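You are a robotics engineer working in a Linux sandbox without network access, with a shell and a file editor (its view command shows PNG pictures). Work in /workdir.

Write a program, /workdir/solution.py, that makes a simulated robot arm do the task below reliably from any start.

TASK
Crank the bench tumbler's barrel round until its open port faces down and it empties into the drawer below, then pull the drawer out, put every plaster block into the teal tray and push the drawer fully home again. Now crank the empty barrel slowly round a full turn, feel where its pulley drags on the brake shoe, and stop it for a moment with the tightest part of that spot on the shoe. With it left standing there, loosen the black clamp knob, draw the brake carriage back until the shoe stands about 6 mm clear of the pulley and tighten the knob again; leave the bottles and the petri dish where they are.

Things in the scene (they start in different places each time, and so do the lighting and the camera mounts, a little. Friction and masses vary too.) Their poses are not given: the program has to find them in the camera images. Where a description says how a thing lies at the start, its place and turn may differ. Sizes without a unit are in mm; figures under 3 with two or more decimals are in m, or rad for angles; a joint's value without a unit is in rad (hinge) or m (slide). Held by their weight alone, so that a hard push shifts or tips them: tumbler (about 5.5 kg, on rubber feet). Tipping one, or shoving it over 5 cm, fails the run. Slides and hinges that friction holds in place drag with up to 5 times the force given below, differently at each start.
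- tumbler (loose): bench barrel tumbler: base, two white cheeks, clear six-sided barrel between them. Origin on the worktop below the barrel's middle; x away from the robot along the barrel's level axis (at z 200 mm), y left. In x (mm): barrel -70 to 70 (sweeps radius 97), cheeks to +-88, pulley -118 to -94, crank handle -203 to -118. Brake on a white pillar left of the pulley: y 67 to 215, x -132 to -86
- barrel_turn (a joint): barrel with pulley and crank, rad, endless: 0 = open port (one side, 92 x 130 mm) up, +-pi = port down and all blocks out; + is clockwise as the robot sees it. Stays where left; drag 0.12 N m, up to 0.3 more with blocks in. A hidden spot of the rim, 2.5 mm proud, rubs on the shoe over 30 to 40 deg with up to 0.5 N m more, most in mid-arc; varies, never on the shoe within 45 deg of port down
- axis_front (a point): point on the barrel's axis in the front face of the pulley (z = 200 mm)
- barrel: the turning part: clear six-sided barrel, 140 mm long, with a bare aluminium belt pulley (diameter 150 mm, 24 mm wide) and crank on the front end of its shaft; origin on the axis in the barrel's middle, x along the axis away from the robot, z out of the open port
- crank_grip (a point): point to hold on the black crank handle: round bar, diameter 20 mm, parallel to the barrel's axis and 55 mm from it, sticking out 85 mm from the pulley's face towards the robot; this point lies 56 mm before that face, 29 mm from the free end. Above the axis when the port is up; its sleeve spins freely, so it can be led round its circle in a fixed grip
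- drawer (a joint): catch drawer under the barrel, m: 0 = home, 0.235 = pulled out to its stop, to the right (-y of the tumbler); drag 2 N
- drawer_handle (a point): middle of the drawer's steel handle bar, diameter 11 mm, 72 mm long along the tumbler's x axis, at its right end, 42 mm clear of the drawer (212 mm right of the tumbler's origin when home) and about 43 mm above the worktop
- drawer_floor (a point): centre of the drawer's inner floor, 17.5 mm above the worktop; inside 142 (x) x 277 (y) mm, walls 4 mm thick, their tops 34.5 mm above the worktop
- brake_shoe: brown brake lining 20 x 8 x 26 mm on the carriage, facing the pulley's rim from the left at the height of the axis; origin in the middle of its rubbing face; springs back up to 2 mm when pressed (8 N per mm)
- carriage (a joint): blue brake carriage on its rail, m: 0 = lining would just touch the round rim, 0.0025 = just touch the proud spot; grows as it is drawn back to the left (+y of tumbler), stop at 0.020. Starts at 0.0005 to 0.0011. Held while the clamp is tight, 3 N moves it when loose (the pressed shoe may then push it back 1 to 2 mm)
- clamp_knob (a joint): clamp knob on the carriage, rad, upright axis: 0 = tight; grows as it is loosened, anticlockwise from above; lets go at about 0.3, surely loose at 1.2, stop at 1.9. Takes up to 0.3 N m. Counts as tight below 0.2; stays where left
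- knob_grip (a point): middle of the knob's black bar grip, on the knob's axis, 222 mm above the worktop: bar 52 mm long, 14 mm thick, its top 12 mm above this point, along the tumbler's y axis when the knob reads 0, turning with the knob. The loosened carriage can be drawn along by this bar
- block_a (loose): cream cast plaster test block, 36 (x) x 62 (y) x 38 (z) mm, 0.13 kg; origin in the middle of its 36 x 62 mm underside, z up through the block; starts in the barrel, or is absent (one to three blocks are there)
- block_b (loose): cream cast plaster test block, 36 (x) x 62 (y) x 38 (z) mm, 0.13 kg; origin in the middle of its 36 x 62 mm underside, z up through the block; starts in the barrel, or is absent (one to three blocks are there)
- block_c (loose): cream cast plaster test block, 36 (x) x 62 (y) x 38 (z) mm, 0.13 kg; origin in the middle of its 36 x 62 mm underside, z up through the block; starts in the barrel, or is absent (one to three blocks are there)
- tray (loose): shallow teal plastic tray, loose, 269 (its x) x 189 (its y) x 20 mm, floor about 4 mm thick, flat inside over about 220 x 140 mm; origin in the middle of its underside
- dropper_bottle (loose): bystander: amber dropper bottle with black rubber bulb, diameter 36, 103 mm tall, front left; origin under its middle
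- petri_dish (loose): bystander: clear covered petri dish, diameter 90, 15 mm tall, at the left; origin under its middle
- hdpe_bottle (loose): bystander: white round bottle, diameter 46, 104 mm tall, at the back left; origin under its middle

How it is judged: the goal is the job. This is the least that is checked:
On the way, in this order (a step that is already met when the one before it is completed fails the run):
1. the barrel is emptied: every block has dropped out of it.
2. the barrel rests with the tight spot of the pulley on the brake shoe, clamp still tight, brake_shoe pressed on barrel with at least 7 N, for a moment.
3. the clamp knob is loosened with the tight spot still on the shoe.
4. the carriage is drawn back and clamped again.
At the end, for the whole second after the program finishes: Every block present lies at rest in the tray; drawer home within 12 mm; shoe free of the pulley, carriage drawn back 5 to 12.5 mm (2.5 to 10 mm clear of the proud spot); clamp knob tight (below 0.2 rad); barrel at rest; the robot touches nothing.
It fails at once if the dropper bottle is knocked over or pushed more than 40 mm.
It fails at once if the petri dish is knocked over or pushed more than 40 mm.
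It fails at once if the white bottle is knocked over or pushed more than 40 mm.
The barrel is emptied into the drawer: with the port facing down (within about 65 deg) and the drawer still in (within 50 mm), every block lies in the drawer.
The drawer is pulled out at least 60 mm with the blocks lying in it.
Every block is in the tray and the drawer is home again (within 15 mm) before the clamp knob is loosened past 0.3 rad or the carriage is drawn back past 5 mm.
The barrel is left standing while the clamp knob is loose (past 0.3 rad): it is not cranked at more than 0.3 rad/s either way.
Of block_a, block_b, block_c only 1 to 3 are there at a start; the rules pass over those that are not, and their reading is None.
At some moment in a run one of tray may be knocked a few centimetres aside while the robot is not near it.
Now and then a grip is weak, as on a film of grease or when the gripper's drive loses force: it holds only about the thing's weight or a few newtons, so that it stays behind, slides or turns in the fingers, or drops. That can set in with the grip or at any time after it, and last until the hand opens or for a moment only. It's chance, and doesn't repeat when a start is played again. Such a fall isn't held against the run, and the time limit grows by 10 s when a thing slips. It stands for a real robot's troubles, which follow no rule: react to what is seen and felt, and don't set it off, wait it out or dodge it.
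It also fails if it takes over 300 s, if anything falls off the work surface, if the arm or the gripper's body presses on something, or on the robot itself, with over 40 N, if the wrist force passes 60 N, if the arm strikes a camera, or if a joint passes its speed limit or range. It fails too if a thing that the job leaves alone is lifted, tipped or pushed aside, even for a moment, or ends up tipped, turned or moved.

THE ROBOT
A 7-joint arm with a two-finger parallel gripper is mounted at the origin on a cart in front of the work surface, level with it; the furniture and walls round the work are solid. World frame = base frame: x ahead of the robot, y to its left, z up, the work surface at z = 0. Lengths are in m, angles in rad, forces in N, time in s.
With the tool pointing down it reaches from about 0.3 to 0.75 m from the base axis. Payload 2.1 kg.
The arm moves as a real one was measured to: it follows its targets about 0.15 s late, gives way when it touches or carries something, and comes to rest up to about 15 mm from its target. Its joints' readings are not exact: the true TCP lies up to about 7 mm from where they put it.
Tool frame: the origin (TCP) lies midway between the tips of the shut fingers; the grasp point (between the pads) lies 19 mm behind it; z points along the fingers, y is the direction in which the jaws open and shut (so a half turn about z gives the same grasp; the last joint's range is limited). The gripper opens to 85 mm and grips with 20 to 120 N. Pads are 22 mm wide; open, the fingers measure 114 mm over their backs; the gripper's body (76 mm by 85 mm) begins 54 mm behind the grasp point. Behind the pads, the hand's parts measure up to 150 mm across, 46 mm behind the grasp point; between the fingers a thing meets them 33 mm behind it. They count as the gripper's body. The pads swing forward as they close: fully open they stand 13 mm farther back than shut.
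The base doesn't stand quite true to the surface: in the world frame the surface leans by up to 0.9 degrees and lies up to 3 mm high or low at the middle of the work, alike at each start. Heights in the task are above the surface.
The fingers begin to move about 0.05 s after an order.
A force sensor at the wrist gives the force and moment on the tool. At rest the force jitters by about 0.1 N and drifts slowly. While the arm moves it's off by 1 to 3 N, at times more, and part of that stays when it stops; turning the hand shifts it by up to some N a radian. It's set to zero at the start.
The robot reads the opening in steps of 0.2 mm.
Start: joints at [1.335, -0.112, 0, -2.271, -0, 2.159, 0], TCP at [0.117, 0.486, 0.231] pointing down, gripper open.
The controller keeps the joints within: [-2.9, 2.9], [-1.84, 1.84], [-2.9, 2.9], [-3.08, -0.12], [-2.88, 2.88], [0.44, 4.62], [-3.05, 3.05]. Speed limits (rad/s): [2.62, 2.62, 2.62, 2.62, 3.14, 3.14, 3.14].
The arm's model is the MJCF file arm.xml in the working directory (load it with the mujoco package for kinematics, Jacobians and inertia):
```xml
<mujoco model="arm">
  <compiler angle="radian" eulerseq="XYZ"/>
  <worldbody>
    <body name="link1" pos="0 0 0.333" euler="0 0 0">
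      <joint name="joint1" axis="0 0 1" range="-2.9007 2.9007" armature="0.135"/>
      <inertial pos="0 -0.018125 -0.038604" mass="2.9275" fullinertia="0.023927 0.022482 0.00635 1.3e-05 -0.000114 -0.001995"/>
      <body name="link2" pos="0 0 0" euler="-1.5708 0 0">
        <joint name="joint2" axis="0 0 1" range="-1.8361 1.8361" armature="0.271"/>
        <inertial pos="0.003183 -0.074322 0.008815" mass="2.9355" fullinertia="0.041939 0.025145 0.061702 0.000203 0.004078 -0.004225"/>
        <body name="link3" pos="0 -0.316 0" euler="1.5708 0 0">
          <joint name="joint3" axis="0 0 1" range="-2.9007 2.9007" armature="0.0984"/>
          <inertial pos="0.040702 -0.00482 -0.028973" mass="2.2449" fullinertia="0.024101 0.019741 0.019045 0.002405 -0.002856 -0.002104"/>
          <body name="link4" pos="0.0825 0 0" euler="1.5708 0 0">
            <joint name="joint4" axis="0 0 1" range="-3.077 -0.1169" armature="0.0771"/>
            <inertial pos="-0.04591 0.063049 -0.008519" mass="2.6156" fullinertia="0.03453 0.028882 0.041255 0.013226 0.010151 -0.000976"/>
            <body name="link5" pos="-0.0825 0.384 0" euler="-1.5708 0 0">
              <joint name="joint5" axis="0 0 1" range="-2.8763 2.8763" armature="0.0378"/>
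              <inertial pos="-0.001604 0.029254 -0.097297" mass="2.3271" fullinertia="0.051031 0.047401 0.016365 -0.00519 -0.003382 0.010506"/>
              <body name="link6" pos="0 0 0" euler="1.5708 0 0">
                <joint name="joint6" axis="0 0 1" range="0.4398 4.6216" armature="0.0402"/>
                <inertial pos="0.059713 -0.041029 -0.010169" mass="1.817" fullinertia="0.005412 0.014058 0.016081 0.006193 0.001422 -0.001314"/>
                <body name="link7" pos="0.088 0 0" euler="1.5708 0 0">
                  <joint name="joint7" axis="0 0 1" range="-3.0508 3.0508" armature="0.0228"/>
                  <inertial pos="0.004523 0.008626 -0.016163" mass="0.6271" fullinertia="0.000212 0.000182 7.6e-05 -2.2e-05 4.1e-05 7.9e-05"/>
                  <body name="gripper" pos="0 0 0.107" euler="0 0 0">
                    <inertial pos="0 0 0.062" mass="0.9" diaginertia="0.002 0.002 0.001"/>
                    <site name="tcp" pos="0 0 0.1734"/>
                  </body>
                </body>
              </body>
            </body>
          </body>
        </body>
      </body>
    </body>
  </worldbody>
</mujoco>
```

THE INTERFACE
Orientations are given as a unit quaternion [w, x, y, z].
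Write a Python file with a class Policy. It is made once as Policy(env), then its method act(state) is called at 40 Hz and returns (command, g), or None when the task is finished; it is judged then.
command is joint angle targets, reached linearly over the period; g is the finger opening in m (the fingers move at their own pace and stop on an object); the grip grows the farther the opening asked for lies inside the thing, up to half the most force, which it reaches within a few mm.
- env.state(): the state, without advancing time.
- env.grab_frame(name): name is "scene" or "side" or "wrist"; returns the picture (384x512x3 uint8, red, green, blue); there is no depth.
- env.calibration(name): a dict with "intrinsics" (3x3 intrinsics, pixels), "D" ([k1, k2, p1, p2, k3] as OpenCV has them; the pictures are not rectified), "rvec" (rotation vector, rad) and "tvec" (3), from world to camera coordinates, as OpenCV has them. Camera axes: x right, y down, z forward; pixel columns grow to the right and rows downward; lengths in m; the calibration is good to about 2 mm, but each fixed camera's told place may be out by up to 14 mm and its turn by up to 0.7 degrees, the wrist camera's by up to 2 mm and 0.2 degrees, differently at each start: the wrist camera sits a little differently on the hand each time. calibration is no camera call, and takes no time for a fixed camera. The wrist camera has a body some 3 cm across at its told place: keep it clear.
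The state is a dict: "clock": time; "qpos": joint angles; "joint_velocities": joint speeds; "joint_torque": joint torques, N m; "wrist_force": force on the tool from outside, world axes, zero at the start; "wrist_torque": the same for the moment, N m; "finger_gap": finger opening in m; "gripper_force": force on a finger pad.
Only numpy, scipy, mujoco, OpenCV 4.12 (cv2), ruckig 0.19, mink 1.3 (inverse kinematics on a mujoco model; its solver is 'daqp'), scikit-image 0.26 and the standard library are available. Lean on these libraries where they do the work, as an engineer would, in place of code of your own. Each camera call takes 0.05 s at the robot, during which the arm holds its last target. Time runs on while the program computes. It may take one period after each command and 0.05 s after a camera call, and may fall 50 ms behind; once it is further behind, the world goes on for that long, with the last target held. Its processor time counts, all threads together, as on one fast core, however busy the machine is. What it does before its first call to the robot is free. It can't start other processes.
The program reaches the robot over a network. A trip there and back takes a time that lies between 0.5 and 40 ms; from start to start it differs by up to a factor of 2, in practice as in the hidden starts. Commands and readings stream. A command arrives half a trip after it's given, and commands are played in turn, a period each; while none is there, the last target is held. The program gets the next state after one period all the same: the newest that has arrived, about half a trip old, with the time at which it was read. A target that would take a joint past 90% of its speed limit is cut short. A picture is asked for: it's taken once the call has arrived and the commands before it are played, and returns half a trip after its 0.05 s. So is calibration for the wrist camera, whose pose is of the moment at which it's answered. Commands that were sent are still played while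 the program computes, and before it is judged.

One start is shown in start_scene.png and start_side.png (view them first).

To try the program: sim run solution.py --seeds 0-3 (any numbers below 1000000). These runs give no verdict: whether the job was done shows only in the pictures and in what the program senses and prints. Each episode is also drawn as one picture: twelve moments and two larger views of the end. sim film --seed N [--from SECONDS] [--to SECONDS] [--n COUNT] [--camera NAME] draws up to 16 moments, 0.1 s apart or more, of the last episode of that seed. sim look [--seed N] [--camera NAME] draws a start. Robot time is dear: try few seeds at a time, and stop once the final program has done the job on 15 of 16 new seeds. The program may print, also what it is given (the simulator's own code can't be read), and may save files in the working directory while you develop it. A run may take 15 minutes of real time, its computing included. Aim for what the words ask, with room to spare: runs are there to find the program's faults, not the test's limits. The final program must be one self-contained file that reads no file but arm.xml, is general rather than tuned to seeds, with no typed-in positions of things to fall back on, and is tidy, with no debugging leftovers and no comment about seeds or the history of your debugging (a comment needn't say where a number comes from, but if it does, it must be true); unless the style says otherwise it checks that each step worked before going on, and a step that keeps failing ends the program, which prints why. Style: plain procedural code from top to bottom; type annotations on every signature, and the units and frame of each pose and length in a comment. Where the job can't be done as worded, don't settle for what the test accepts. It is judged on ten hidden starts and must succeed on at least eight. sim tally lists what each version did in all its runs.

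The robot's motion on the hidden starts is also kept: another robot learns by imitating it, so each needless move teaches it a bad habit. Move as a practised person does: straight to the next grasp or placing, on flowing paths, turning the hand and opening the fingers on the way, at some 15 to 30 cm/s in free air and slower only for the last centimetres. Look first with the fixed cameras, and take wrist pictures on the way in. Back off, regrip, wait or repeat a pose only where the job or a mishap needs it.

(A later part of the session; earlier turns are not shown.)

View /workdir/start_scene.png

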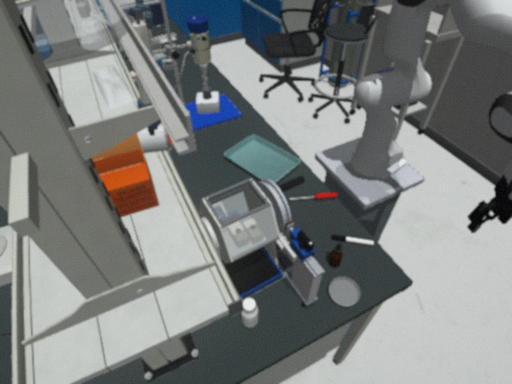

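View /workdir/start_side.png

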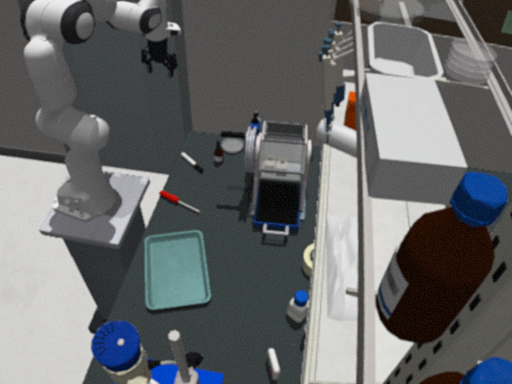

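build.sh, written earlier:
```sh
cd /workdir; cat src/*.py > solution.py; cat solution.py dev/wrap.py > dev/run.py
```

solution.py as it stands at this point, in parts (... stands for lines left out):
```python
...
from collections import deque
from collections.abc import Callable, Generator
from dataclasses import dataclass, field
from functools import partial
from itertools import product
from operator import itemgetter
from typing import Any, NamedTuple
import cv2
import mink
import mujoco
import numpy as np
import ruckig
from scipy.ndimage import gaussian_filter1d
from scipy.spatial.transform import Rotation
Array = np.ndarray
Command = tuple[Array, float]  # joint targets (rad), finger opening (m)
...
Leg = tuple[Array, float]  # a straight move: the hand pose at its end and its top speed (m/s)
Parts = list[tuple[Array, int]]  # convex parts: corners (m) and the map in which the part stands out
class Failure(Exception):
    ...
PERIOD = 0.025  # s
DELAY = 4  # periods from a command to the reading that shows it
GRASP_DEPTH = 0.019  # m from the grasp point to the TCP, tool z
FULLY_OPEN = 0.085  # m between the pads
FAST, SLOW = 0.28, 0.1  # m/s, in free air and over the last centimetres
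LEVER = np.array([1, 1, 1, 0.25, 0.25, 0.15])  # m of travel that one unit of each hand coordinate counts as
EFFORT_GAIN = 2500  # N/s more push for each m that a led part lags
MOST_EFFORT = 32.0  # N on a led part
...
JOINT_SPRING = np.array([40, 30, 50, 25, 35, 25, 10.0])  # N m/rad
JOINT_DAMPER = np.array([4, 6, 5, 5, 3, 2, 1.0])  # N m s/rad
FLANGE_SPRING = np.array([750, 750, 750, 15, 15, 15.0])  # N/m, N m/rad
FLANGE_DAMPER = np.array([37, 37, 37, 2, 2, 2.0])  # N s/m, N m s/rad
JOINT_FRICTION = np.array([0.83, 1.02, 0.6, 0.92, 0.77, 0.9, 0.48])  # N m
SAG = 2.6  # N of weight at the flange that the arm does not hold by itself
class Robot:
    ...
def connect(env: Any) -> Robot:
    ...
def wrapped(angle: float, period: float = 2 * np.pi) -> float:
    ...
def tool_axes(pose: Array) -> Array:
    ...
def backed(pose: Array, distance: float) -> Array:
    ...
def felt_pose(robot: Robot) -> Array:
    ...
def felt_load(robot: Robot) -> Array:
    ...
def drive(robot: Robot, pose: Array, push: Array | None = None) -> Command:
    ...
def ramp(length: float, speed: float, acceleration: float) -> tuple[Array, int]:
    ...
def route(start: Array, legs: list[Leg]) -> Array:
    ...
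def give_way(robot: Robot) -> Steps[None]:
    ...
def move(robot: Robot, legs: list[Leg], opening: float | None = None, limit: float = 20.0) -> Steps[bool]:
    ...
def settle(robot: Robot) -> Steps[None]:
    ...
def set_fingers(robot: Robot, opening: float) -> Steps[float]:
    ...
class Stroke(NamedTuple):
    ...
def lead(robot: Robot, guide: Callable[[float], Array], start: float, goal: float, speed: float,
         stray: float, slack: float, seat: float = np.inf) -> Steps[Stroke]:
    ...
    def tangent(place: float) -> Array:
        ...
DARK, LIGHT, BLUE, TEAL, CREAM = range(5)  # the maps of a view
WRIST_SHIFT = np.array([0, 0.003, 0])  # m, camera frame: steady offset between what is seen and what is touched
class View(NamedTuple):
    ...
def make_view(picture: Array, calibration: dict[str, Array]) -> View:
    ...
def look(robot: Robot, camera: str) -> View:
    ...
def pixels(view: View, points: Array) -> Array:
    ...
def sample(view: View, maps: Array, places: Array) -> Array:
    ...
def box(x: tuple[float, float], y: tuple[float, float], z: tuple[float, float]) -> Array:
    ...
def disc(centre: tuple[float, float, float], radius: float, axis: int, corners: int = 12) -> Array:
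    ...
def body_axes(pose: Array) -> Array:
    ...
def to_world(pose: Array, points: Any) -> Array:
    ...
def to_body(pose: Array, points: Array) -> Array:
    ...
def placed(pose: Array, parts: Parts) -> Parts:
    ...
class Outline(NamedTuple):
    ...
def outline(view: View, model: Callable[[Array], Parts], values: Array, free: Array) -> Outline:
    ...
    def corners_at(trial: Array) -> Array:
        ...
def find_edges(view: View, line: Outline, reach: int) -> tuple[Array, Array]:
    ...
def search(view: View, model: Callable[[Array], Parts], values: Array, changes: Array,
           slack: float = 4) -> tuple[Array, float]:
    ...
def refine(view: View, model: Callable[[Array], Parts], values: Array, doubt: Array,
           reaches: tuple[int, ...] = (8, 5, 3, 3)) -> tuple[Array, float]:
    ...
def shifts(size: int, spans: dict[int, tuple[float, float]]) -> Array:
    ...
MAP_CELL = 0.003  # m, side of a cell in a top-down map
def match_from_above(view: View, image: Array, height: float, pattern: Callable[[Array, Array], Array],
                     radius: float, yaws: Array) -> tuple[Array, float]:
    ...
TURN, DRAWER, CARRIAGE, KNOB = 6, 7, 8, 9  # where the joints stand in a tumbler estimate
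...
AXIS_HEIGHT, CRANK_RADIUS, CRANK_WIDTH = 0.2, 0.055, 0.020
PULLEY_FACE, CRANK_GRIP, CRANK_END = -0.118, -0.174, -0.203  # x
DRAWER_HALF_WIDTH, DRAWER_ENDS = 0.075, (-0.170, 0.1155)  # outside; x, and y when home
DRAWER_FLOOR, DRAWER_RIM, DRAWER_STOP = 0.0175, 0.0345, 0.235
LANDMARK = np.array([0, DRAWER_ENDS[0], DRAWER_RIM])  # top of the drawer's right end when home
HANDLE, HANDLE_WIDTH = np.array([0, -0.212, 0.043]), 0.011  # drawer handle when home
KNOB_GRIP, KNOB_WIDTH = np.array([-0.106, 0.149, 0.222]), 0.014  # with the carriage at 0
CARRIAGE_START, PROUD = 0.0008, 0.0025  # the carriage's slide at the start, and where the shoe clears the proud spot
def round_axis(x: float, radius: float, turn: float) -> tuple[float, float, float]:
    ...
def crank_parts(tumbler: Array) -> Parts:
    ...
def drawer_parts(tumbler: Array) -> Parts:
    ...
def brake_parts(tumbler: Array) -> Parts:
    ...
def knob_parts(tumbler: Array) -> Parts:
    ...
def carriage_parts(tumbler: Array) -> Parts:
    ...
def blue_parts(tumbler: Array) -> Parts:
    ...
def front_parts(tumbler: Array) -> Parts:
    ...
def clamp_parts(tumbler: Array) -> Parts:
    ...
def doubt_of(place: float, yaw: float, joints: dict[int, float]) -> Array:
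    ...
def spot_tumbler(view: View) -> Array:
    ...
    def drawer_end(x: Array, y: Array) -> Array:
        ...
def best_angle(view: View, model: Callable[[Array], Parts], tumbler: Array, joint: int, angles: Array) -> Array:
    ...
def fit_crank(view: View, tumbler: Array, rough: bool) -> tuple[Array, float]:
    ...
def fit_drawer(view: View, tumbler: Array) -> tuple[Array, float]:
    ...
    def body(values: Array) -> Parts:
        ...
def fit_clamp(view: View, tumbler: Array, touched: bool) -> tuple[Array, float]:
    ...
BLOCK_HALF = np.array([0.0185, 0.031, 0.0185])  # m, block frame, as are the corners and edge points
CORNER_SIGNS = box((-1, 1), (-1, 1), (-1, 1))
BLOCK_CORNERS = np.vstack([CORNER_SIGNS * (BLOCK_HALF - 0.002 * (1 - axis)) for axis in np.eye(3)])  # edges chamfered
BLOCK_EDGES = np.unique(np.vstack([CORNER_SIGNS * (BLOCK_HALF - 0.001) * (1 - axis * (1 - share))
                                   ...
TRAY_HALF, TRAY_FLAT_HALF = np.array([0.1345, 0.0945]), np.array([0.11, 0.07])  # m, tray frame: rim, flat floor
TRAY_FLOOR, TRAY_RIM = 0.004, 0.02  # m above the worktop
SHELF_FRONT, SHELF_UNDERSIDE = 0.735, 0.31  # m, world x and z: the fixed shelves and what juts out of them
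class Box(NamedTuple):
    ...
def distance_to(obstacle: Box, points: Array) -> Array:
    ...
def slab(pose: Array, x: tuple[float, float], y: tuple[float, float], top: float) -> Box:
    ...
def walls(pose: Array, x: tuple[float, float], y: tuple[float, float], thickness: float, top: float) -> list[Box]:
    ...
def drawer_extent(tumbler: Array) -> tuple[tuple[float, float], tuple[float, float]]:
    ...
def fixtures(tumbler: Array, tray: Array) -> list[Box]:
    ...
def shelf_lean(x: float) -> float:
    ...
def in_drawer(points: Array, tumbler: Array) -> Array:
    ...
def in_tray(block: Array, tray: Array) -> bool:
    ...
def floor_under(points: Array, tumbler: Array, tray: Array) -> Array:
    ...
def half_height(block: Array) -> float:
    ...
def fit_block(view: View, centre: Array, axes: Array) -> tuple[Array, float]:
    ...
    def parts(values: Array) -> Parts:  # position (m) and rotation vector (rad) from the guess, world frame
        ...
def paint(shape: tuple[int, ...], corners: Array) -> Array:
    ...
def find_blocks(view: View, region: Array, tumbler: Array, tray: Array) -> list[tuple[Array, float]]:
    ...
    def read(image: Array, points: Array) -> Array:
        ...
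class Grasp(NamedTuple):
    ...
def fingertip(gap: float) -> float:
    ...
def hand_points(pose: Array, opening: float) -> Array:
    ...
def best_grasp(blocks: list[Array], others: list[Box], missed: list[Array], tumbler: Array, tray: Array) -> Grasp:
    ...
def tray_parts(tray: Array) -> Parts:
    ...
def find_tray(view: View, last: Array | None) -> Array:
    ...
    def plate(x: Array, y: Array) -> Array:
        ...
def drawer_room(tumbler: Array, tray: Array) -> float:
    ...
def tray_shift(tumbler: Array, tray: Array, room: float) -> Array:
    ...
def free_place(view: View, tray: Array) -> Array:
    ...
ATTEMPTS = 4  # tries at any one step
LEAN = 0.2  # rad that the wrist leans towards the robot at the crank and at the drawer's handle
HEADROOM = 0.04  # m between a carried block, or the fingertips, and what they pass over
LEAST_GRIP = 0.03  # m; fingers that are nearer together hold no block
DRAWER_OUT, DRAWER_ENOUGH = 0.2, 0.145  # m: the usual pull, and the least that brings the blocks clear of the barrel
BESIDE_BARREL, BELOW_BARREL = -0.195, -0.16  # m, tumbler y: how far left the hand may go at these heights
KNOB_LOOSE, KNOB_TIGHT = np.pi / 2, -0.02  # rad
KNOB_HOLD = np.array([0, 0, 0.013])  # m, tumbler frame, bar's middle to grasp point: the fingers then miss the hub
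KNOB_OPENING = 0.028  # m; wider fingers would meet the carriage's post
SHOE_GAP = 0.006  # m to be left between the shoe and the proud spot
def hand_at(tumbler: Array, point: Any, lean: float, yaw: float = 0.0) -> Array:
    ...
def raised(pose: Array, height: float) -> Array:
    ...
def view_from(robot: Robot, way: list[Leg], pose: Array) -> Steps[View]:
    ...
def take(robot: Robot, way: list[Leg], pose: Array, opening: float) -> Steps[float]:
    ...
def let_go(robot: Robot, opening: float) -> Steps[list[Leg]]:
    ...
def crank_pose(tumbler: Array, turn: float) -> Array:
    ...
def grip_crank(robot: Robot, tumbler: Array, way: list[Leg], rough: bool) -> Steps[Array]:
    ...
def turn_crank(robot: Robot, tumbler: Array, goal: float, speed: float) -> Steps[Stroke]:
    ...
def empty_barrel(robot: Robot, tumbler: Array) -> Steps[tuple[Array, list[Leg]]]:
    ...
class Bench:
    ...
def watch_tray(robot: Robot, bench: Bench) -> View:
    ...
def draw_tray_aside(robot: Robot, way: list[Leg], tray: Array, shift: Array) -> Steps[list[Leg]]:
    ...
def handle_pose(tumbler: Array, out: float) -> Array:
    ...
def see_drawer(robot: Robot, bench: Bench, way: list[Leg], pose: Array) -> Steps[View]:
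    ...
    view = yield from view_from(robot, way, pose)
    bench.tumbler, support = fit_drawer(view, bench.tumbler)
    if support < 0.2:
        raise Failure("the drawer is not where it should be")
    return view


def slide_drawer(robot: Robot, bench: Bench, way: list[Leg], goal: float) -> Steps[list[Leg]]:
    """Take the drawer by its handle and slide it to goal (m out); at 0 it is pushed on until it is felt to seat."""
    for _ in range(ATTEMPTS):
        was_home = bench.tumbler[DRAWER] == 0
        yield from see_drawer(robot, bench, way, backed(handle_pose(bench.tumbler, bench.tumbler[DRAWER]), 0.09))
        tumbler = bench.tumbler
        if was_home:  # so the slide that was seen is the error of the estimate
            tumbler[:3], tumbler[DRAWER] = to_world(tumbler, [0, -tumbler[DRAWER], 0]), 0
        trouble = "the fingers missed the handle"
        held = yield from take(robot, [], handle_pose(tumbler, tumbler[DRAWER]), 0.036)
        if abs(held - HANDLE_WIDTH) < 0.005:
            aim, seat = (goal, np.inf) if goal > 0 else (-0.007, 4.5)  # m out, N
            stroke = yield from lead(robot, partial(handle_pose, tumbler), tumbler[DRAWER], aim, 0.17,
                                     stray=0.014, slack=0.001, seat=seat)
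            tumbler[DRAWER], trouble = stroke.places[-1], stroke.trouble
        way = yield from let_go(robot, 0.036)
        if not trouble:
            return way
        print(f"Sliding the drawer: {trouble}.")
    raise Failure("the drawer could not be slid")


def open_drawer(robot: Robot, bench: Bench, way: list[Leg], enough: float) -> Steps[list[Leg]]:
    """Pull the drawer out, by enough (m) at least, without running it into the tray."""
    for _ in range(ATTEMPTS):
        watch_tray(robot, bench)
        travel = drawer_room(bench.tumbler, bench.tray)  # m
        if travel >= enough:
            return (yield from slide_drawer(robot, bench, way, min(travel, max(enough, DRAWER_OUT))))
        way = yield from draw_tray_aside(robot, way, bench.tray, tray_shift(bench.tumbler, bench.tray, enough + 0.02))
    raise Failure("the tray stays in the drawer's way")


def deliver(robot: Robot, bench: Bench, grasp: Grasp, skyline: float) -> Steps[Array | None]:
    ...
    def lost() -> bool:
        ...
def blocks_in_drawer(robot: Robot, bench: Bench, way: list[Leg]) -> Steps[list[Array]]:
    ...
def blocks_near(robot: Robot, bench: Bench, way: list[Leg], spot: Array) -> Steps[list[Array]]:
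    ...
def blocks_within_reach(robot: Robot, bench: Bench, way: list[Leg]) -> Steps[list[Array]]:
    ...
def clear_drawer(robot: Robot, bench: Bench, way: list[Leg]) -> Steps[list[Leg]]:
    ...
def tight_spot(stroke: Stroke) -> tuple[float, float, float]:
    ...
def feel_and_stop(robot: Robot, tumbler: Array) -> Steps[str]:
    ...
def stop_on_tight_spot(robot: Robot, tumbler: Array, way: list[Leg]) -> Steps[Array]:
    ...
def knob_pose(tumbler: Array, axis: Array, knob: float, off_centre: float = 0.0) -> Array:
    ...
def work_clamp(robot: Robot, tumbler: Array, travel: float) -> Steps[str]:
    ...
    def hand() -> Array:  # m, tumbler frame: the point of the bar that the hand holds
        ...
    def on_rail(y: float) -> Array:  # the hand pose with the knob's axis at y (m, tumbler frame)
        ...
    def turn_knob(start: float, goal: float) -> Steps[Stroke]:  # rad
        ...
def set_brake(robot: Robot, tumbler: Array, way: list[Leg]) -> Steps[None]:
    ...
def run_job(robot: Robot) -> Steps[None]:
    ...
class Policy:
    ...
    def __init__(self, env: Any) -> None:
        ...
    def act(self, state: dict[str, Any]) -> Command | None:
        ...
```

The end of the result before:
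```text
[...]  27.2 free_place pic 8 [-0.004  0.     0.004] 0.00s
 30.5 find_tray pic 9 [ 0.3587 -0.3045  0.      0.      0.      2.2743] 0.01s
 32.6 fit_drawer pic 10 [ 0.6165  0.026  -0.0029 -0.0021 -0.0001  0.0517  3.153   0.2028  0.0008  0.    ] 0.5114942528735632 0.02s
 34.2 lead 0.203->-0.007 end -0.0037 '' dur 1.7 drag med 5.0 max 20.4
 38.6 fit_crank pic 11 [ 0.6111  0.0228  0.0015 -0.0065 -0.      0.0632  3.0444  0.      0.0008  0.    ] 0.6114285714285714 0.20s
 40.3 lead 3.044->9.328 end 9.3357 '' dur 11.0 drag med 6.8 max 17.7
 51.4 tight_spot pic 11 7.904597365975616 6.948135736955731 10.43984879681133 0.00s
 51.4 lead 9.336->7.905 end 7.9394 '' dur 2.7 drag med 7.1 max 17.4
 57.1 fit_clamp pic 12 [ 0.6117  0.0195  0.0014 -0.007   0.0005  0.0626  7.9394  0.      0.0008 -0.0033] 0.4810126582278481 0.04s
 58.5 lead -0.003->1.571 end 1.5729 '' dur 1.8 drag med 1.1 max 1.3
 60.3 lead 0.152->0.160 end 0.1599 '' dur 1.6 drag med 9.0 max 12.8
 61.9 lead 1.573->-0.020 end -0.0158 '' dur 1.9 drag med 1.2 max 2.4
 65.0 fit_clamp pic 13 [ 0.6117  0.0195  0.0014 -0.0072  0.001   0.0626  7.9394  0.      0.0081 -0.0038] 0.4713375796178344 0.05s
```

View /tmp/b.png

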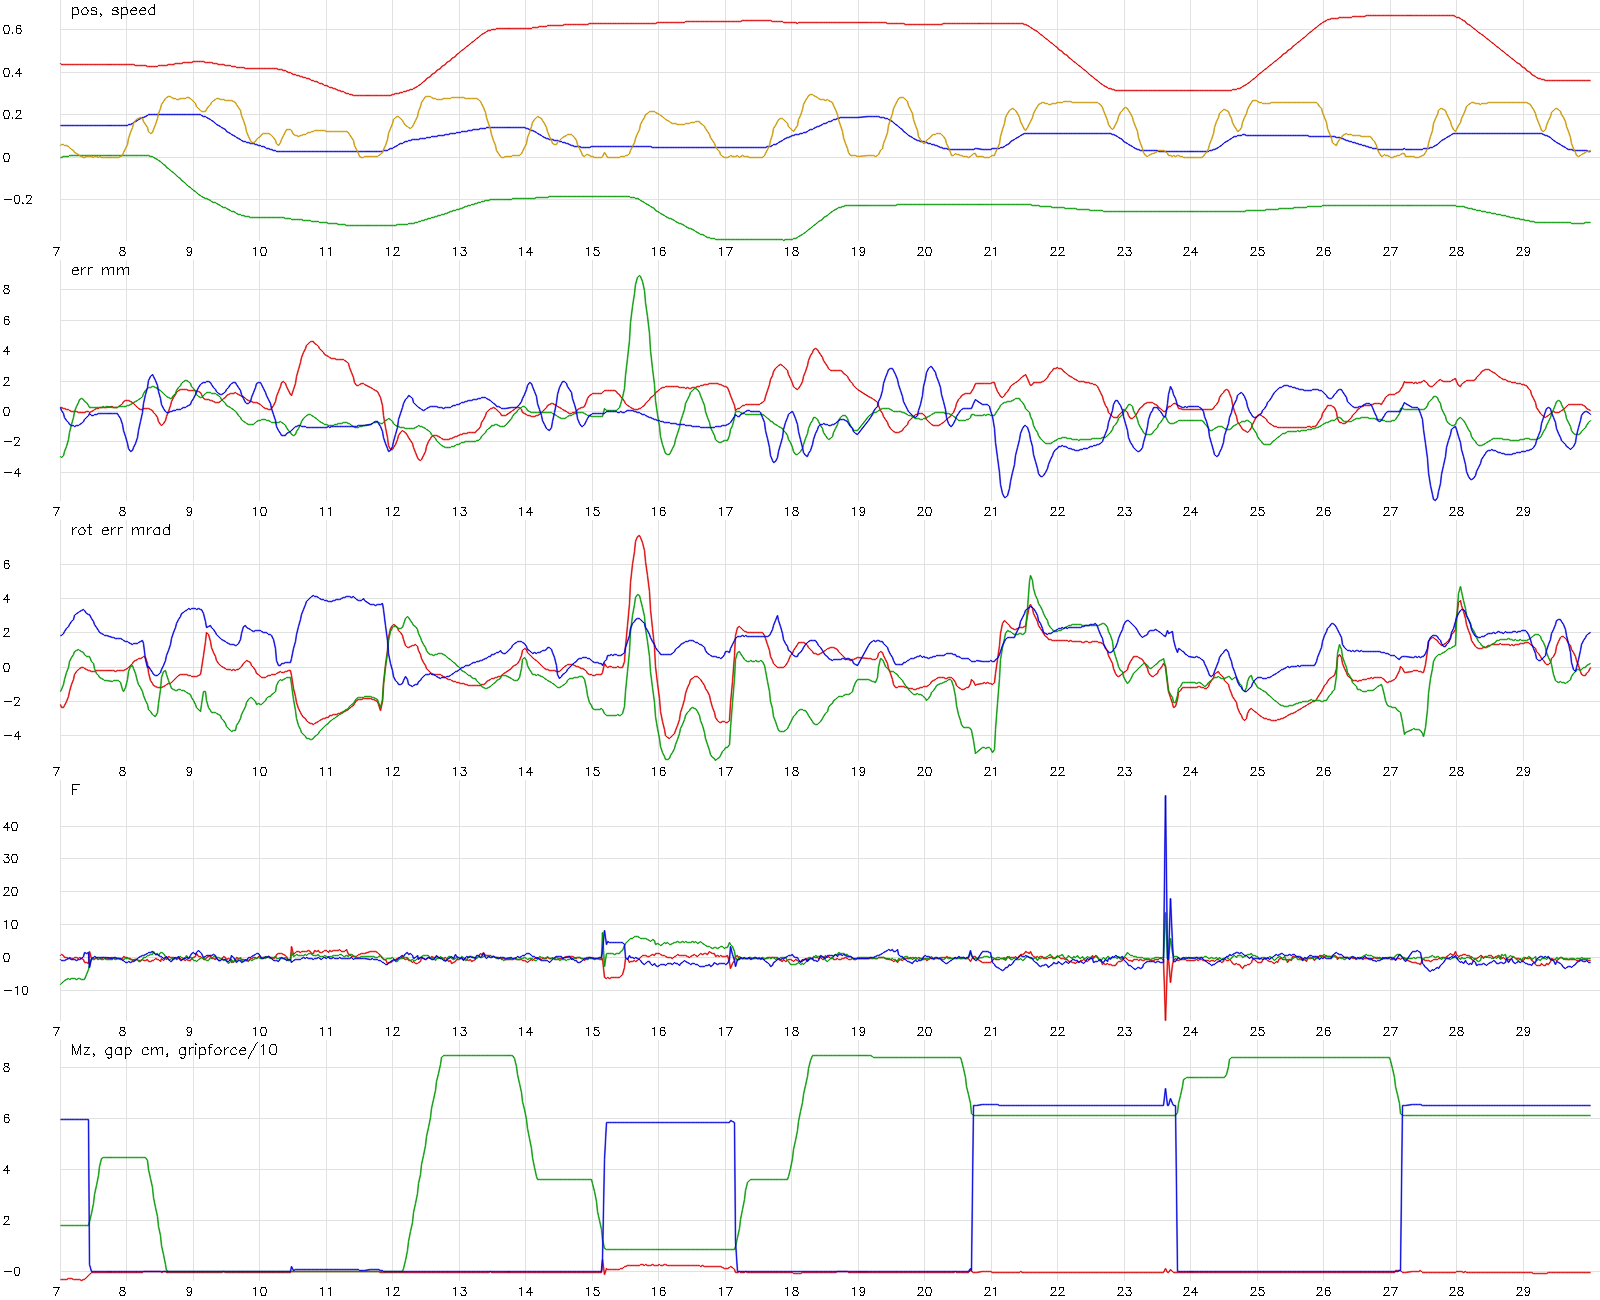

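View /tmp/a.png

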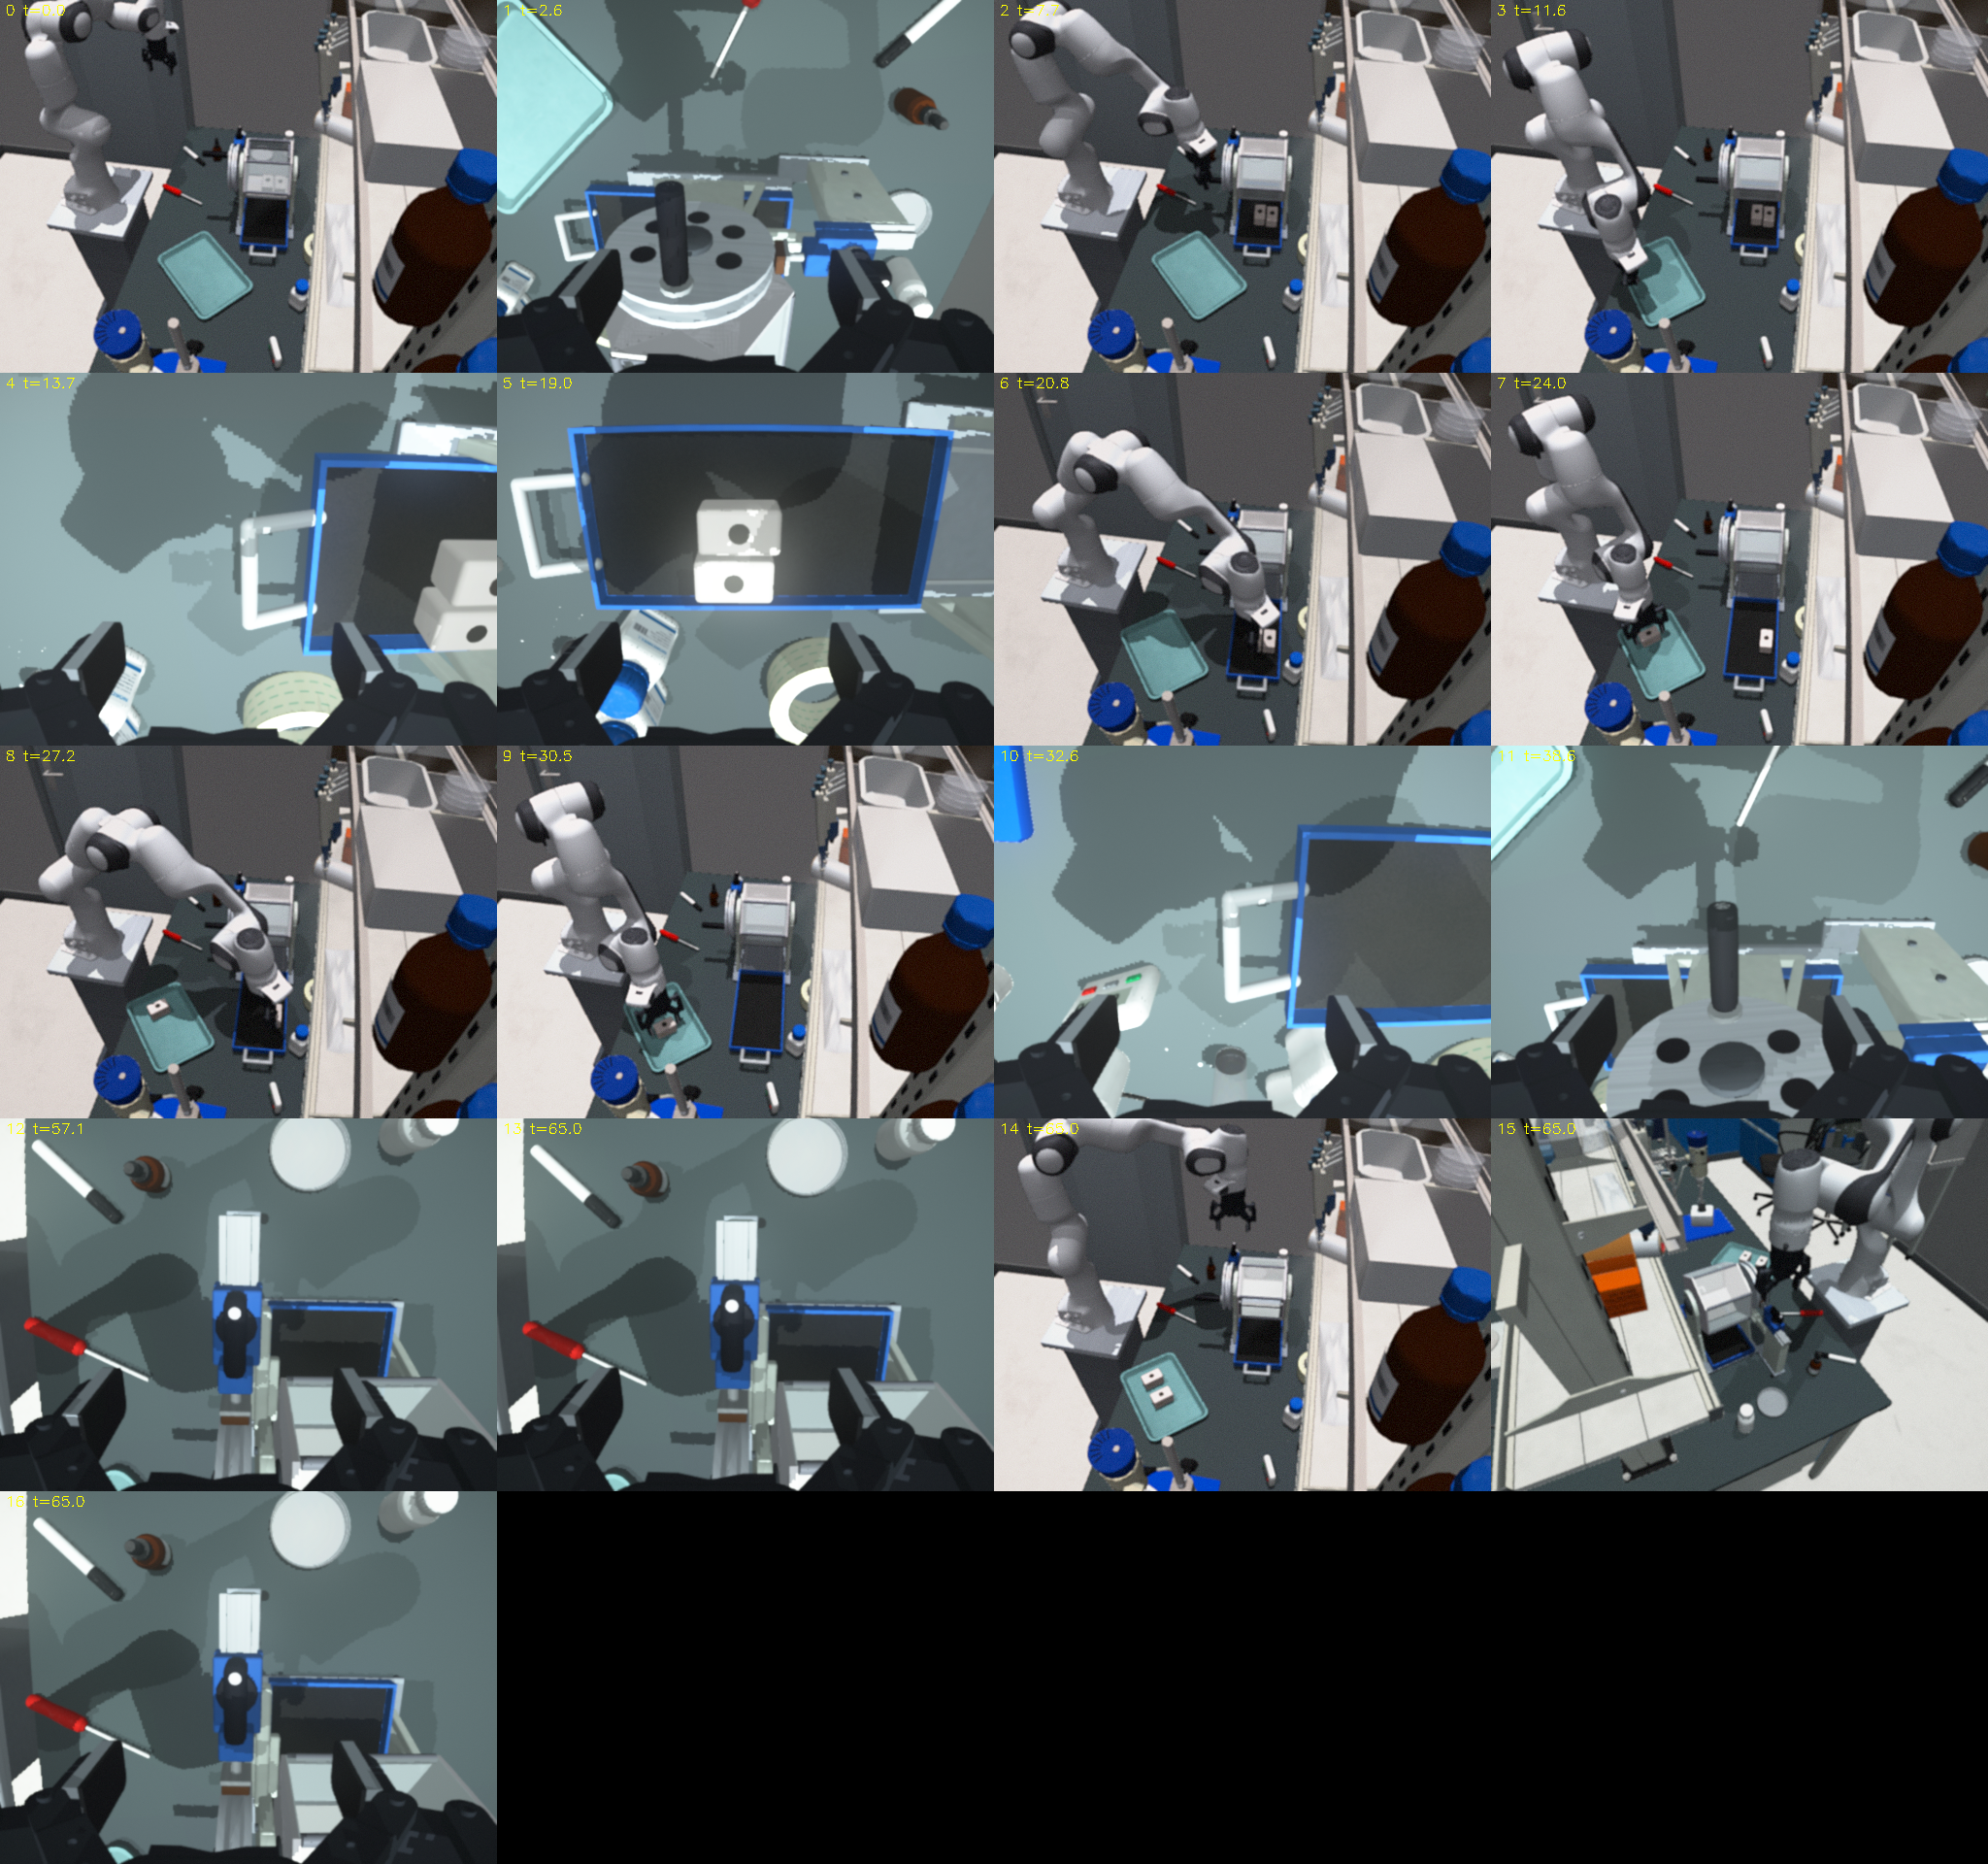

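```bash
cd /workdir && python - <<'E'
def sub(fn, pairs):
    s=open(fn).read()
    for a,b in pairs:
        assert s.count(a)==1,(fn,a)
        s=s.replace(a,b)
    open(fn,'w').write(s)
sub('src/50_job.py',[
('''def slide_drawer(robot: Robot, bench: Bench, way: list[Leg], goal: float) -> Steps[list[Leg]]:
    """Take the drawer by its handle and slide it to goal (m out); at 0 it is pushed on until it is felt to seat."""
''','''def slide_drawer(robot: Robot, bench: Bench, way: list[Leg], goal: float, enough: float = np.inf) -> Steps[list[Leg]]:
    """Take the drawer by its handle and slide it to goal (m out); at 0 it is pushed on until it is felt to seat.

    A pull that is broken off is not taken up again if it has got past enough (m out).
    """
'''),
("""        way = yield from let_go(robot, 0.036)
        if not trouble:""","""        way = yield from let_go(robot, 0.036)
        if not trouble or tumbler[DRAWER] > enough:"""),
("min(travel, max(enough, DRAWER_OUT))))","min(travel, max(enough, DRAWER_OUT)), enough))"),
])
E
sh dev/build.sh; awk 'length>120{print FILENAME": "FNR": "$0}' solution.py; sed -n '/^@dataclass\nclass Bench/,$p' src/50_job.py | head -0; sed -n '/^class Bench/,/^def tight_spot/p' solution.py; md5sum solution.py; sim run solution.py --seeds 200-203
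```

```text
class Bench:
    """What is known of the bench to the right of the barrel."""
    tumbler: Array  # the estimate that holds for the arm's posture there
    landmark: Array  # pixels: where the side camera showed the tumbler's landmark at the start
    tray: Array | None = None  # the tray's pose when last seen


def watch_tray(robot: Robot, bench: Bench) -> View:
    """Find the tray afresh, as it may have been knocked aside, and return the side view that shows it.

    The side camera's calibration is first shifted so that the landmark appears where the wrist camera places it.
    """
    view = look(robot, "side")
    miss = bench.landmark - pixels(view, to_world(bench.tumbler, LANDMARK))  # pixels
    view = View(view.maps, view.projection + np.outer([*miss, 0], view.projection[2]))
    bench.tray = find_tray(view, bench.tray)
    return view


def draw_tray_aside(robot: Robot, way: list[Leg], tray: Array, shift: Array) -> Steps[list[Leg]]:
    """Hook the shut fingers behind the tray's leading wall and draw it along by a shift (m, tray frame)."""
    pull = shift / np.linalg.norm(shift)
    hook = pull * np.min(TRAY_FLAT_HALF / np.maximum(np.abs(pull[:2]), 1e-6))
    hook[2] = TRAY_FLOOR + 0.006 + GRASP_DEPTH  # m, tray frame: the grasp point when the fingers meet the wall
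    start = np.r_[to_world(tray, hook - 0.04 * pull), 0, 0, robot.pose[5]]  # hand pose, well inside the wall
    end = np.r_[to_world(tray, hook + shift), start[3:]]  # hand pose
    yield from move(robot, [*way, (raised(start, start[2] + 0.035), FAST), (start, SLOW), (end, 0.12)], 0.0, 12.0)
    yield from settle(robot)
    return [(raised(robot.pose - 0.2 * (end - start), TRAY_RIM + HEADROOM + GRASP_DEPTH), FAST)]


def handle_pose(tumbler: Array, out: float) -> Array:
    """The hand pose that holds the drawer's handle, with the drawer out by this much (m)."""
    return hand_at(tumbler, HANDLE + [0, -out, 0.005], max(LEAN, shelf_lean(tumbler[0])))


def see_drawer(robot: Robot, bench: Bench, way: list[Leg], pose: Array) -> Steps[View]:
    """Look at the drawer from a hand pose and bring the estimate up to date."""
    view = yield from view_from(robot, way, pose)
    bench.tumbler, support = fit_drawer(view, bench.tumbler)
    if support < 0.2:
        raise Failure("the drawer is not where it should be")
    return view


def slide_drawer(robot: Robot, bench: Bench, way: list[Leg], goal: float, enough: float = np.inf) -> Steps[list[Leg]]:
    """Take the drawer by its handle and slide it to goal (m out); at 0 it is pushed on until it is felt to seat.

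    A pull that is broken off is not taken up again if it has got past enough (m out).
    """
    for _ in range(ATTEMPTS):
        was_home = bench.tumbler[DRAWER] == 0
        yield from see_drawer(robot, bench, way, backed(handle_pose(bench.tumbler, bench.tumbler[DRAWER]), 0.09))
        tumbler = bench.tumbler
        if was_home:  # so the slide that was seen is the error of the estimate
            tumbler[:3], tumbler[DRAWER] = to_world(tumbler, [0, -tumbler[DRAWER], 0]), 0
        trouble = "the fingers missed the handle"
        held = yield from take(robot, [], handle_pose(tumbler, tumbler[DRAWER]), 0.036)
        if abs(held - HANDLE_WIDTH) < 0.005:
            aim, seat = (goal, np.inf) if goal > 0 else (-0.007, 4.5)  # m out, N
            stroke = yield from lead(robot, partial(handle_pose, tumbler), tumbler[DRAWER], aim, 0.17,
                                     stray=0.014, slack=0.001, seat=seat)
            tumbler[DRAWER], trouble = stroke.places[-1], stroke.trouble
        way = yield from let_go(robot, 0.036)
        if not trouble or tumbler[DRAWER] > enough:
            return way
        print(f"Sliding the drawer: {trouble}.")
    raise Failure("the drawer could not be slid")


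def open_drawer(robot: Robot, bench: Bench, way: list[Leg], enough: float) -> Steps[list[Leg]]:
    """Pull the drawer out, by enough (m) at least, without running it into the tray."""
    for _ in range(ATTEMPTS):
        watch_tray(robot, bench)
        travel = drawer_room(bench.tumbler, bench.tray)  # m
        if travel >= enough:
            return (yield from slide_drawer(robot, bench, way, min(travel, max(enough, DRAWER_OUT)), enough))
        way = yield from draw_tray_aside(robot, way, bench.tray, tray_shift(bench.tumbler, bench.tray, enough + 0.02))
    raise Failure("the tray stays in the drawer's way")


def deliver(robot: Robot, bench: Bench, grasp: Grasp, skyline: float) -> Steps[Array | None]:
    """Carry the gripped block over the skyline (m, world z) to a free place in the tray and feel it down.

    If it is lost on the way, or is not left on the tray's floor, the result is where (m, world) the hand was then.
    """
    def lost() -> bool:
        gap = robot.state["finger_gap"]
        return gap < LEAST_GRIP or (gap < width - 0.01 and robot.state["gripper_force"] < 0.3)

    width = robot.state["finger_gap"]
    view = watch_tray(robot, bench)
    place = to_world(bench.tray, free_place(view, bench.tray))  # m, world
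    laid = np.r_[place, 0, 0, bench.tray[5]]  # the block's pose there
    axes = body_axes(grasp.block)
    length = axes[:, 1] if abs(axes[2, 1]) < 0.8 else tool_axes(grasp.pose)[:, 1]  # is laid along the tray's y
    yaw = wrapped(grasp.pose[5] + laid[5] + np.pi / 2 - np.arctan2(length[1], length[0]), np.pi)
    spin = Rotation.from_euler("z", yaw - grasp.pose[5])
    hold = spin.apply(grasp.pose[:3] - grasp.block[:3]) + [0, 0, half_height(grasp.block)]  # m, underside to hand
    down = np.r_[place + hold, spin.apply([*grasp.pose[3:5], 0])[:2], yaw]  # hand pose with the block set down
    height = skyline + HEADROOM + hold[2]  # m, world z of the grasp point on the way
    legs = [(raised(grasp.pose, height), FAST), (raised(down, height), FAST),
            (raised(down, down[2] + 0.009), FAST), (raised(down, down[2] - 0.008), 0.025)]
    for pose in route(robot.pose, legs):
        step = pose - robot.pose
        if lost():
            lost_at, robot.opening = felt_pose(robot)[:3], robot.state["finger_gap"]
            for share in np.linspace(1, 0, 8):
                yield drive(robot, robot.pose + share * step * [1, 1, step[2] > 0, 1, 1, 1])
            return lost_at
        landing = np.linalg.norm(pose[:2] - down[:2]) < 0.01 and step[2] < 0
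        if landing and felt_load(robot)[2] > (3.0 if step[2] > -0.001 else 8.0):
            yield from give_way(robot)
            break
        yield drive(robot, pose)
    landed = not lost() and robot.pose[2] < down[2] + 0.028
    yield from set_fingers(robot, min(robot.state["finger_gap"] + 0.015, FULLY_OPEN))
    watch_tray(robot, bench)
    return None if landed and in_tray(laid, bench.tray) else robot.pose[:3]


def blocks_in_drawer(robot: Robot, bench: Bench, way: list[Leg]) -> Steps[list[Array]]:
    """Look into the open drawer from above and return the poses of the blocks in it."""
    middle = [0.022, min(-0.05 - bench.tumbler[DRAWER], BESIDE_BARREL), 0.02]  # m, tumbler frame
    above = backed(hand_at(bench.tumbler, middle, max(0.1, shelf_lean(bench.tumbler[0]))), 0.17)  # hand pose
    view = yield from see_drawer(robot, bench, way, above)
    region = to_world(bench.tumbler, box(*drawer_extent(bench.tumbler), (DRAWER_FLOOR, DRAWER_RIM)))
    return [block for block, _ in find_blocks(view, region, bench.tumbler, bench.tray)]


def blocks_near(robot: Robot, bench: Bench, way: list[Leg], spot: Array) -> Steps[list[Array]]:
    """Look round the spot (m, world) where a block fell and return the poses of the blocks there."""
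    x, y, _ = to_body(bench.tumbler, spot)  # m, tumbler frame, as are the height and the span of each look
    for height, span in ((0.26, 0.14), (0.36, 0.2)):
        above = hand_at(bench.tumbler, [min(x, -0.03), min(y, BESIDE_BARREL), height], 0.1)
        view = yield from view_from(robot, way, above)
        watch_tray(robot, bench)
        region = to_world(bench.tumbler, box((x - span, x + span), (y - span, min(y + span, -0.1)), (0, 0.04)))
        blocks = [block for block, support in find_blocks(view, region, bench.tumbler, bench.tray) if support > 0.35]
        if blocks:
            return blocks
        way = []
    raise Failure("a dropped block is nowhere to be seen")


def blocks_within_reach(robot: Robot, bench: Bench, way: list[Leg]) -> Steps[list[Array]]:
    """The poses of the blocks in the drawer, which is pulled farther if one of them lies under the barrel."""
    blocks = yield from blocks_in_drawer(robot, bench, way)
    short = max((to_body(bench.tumbler, block[:3])[1] - BELOW_BARREL for block in blocks), default=0.0)  # m
    if short > 0 and bench.tumbler[DRAWER] < DRAWER_STOP - 0.015:
        way = yield from open_drawer(robot, bench, [], min(bench.tumbler[DRAWER] + short + 0.02, DRAWER_STOP - 0.005))
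        blocks = yield from blocks_in_drawer(robot, bench, way)
    return blocks


def clear_drawer(robot: Robot, bench: Bench, way: list[Leg]) -> Steps[list[Leg]]:
    """Put every block from the open drawer into the tray, and any that falls on the way as well."""
    blocks = yield from blocks_within_reach(robot, bench, way)
    if not blocks:
        raise Failure("no block has come out into the drawer")
    strays, beside = [], []  # blocks that lie in neither drawer nor tray, and the other blocks near them
    way, missed, mishaps = [], [], 0
    skyline = DRAWER_FLOOR + 2 * BLOCK_HALF[2]  # m, world z of the highest block's top
    while strays or blocks:
        skyline = max(skyline, *(block[2] + half_height(block) for block in blocks + strays + beside))
        others = fixtures(bench.tumbler, bench.tray) + [Box(block, BLOCK_HALF) for block in beside]
        grasp = best_grasp(strays or blocks, others, missed, bench.tumbler, bench.tray)
        blocks = [block for block in blocks if block is not grasp.block]
        clear = skyline + HEADROOM + 0.01  # m, world z of the grasp point with the hand empty
        over = [(raised(backed(grasp.pose, 0.06), clear), FAST)] if way and clear > grasp.pose[2] + 0.075 else []
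        if (yield from take(robot, way + over, grasp.pose, grasp.opening)) > LEAST_GRIP:
            lost_at = yield from deliver(robot, bench, grasp, skyline)
        else:
            lost_at = grasp.pose[:3]
            missed.append(grasp.pose)
            yield from set_fingers(robot, grasp.opening)
        way, strays, beside = [(raised(robot.pose, max(robot.pose[2], clear)), FAST)], [], []
        if lost_at is None:
            continue
        print("A block was missed or slipped out of the fingers.")
        mishaps += 1
        if mishaps > 2 * ATTEMPTS:
            raise Failure("the blocks could not all be put into the tray")
        if not in_drawer(lost_at, bench.tumbler) or lost_at[2] > grasp.pose[2] + 0.06:
            for block in (yield from blocks_near(robot, bench, way, lost_at)):
                housed = in_drawer(block[:3], bench.tumbler) or in_tray(block, bench.tray)
                (beside if housed else strays).append(block)
            way = []
        if not strays:
            blocks, way, beside = (yield from blocks_within_reach(robot, bench, way)), [], []
    return way


def tight_spot(stroke: Stroke) -> tuple[float, float, float]:
85827acf22cdbeb003166444f97e4a4c  solution.py
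seed 200: ran (59.88 s, 0.35 s of it while the program computed)
  peaks (forces smoothed over 0.04 s; joint_speed as a share of its limit): {'wrist_N': 14.97, 'joint_speed': 0.56}
  printed:
    Done: the shoe stands 6.2 mm clear and the knob reads -0.01 rad.
seed 201: ran (19.69 s, 0.24 s of it while the program computed)
  peaks (forces smoothed over 0.04 s; joint_speed as a share of its limit): {'wrist_N': 24.52, 'joint_speed': 0.29}
  printed:
    Stopped: the tray stays in the drawer's way.
seed 202: ran (73.9 s, 0.46 s of it while the program computed)
  peaks (forces smoothed over 0.04 s; joint_speed as a share of its limit): {'wrist_N': 21.07, 'joint_speed': 0.57}
  printed:
    Done: the shoe stands 5.8 mm clear and the knob reads -0.01 rad.
seed 203: ran (66.81 s, 0.42 s of it while the program computed)
  peaks (forces smoothed over 0.04 s; joint_speed as a share of its limit): {'wrist_N': 16.25, 'joint_speed': 0.58}
  printed:
    Done: the shoe stands 5.5 mm clear and the knob reads -0.01 rad.
seed 200 drawn, picture: /workdir/pics/film_38_200.png
seed 201 drawn, picture: /workdir/pics/film_38_201.png
seed 202 drawn, picture: /workdir/pics/film_38_202.png
seed 203 drawn, picture: /workdir/pics/film_38_203.png
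4 run
```

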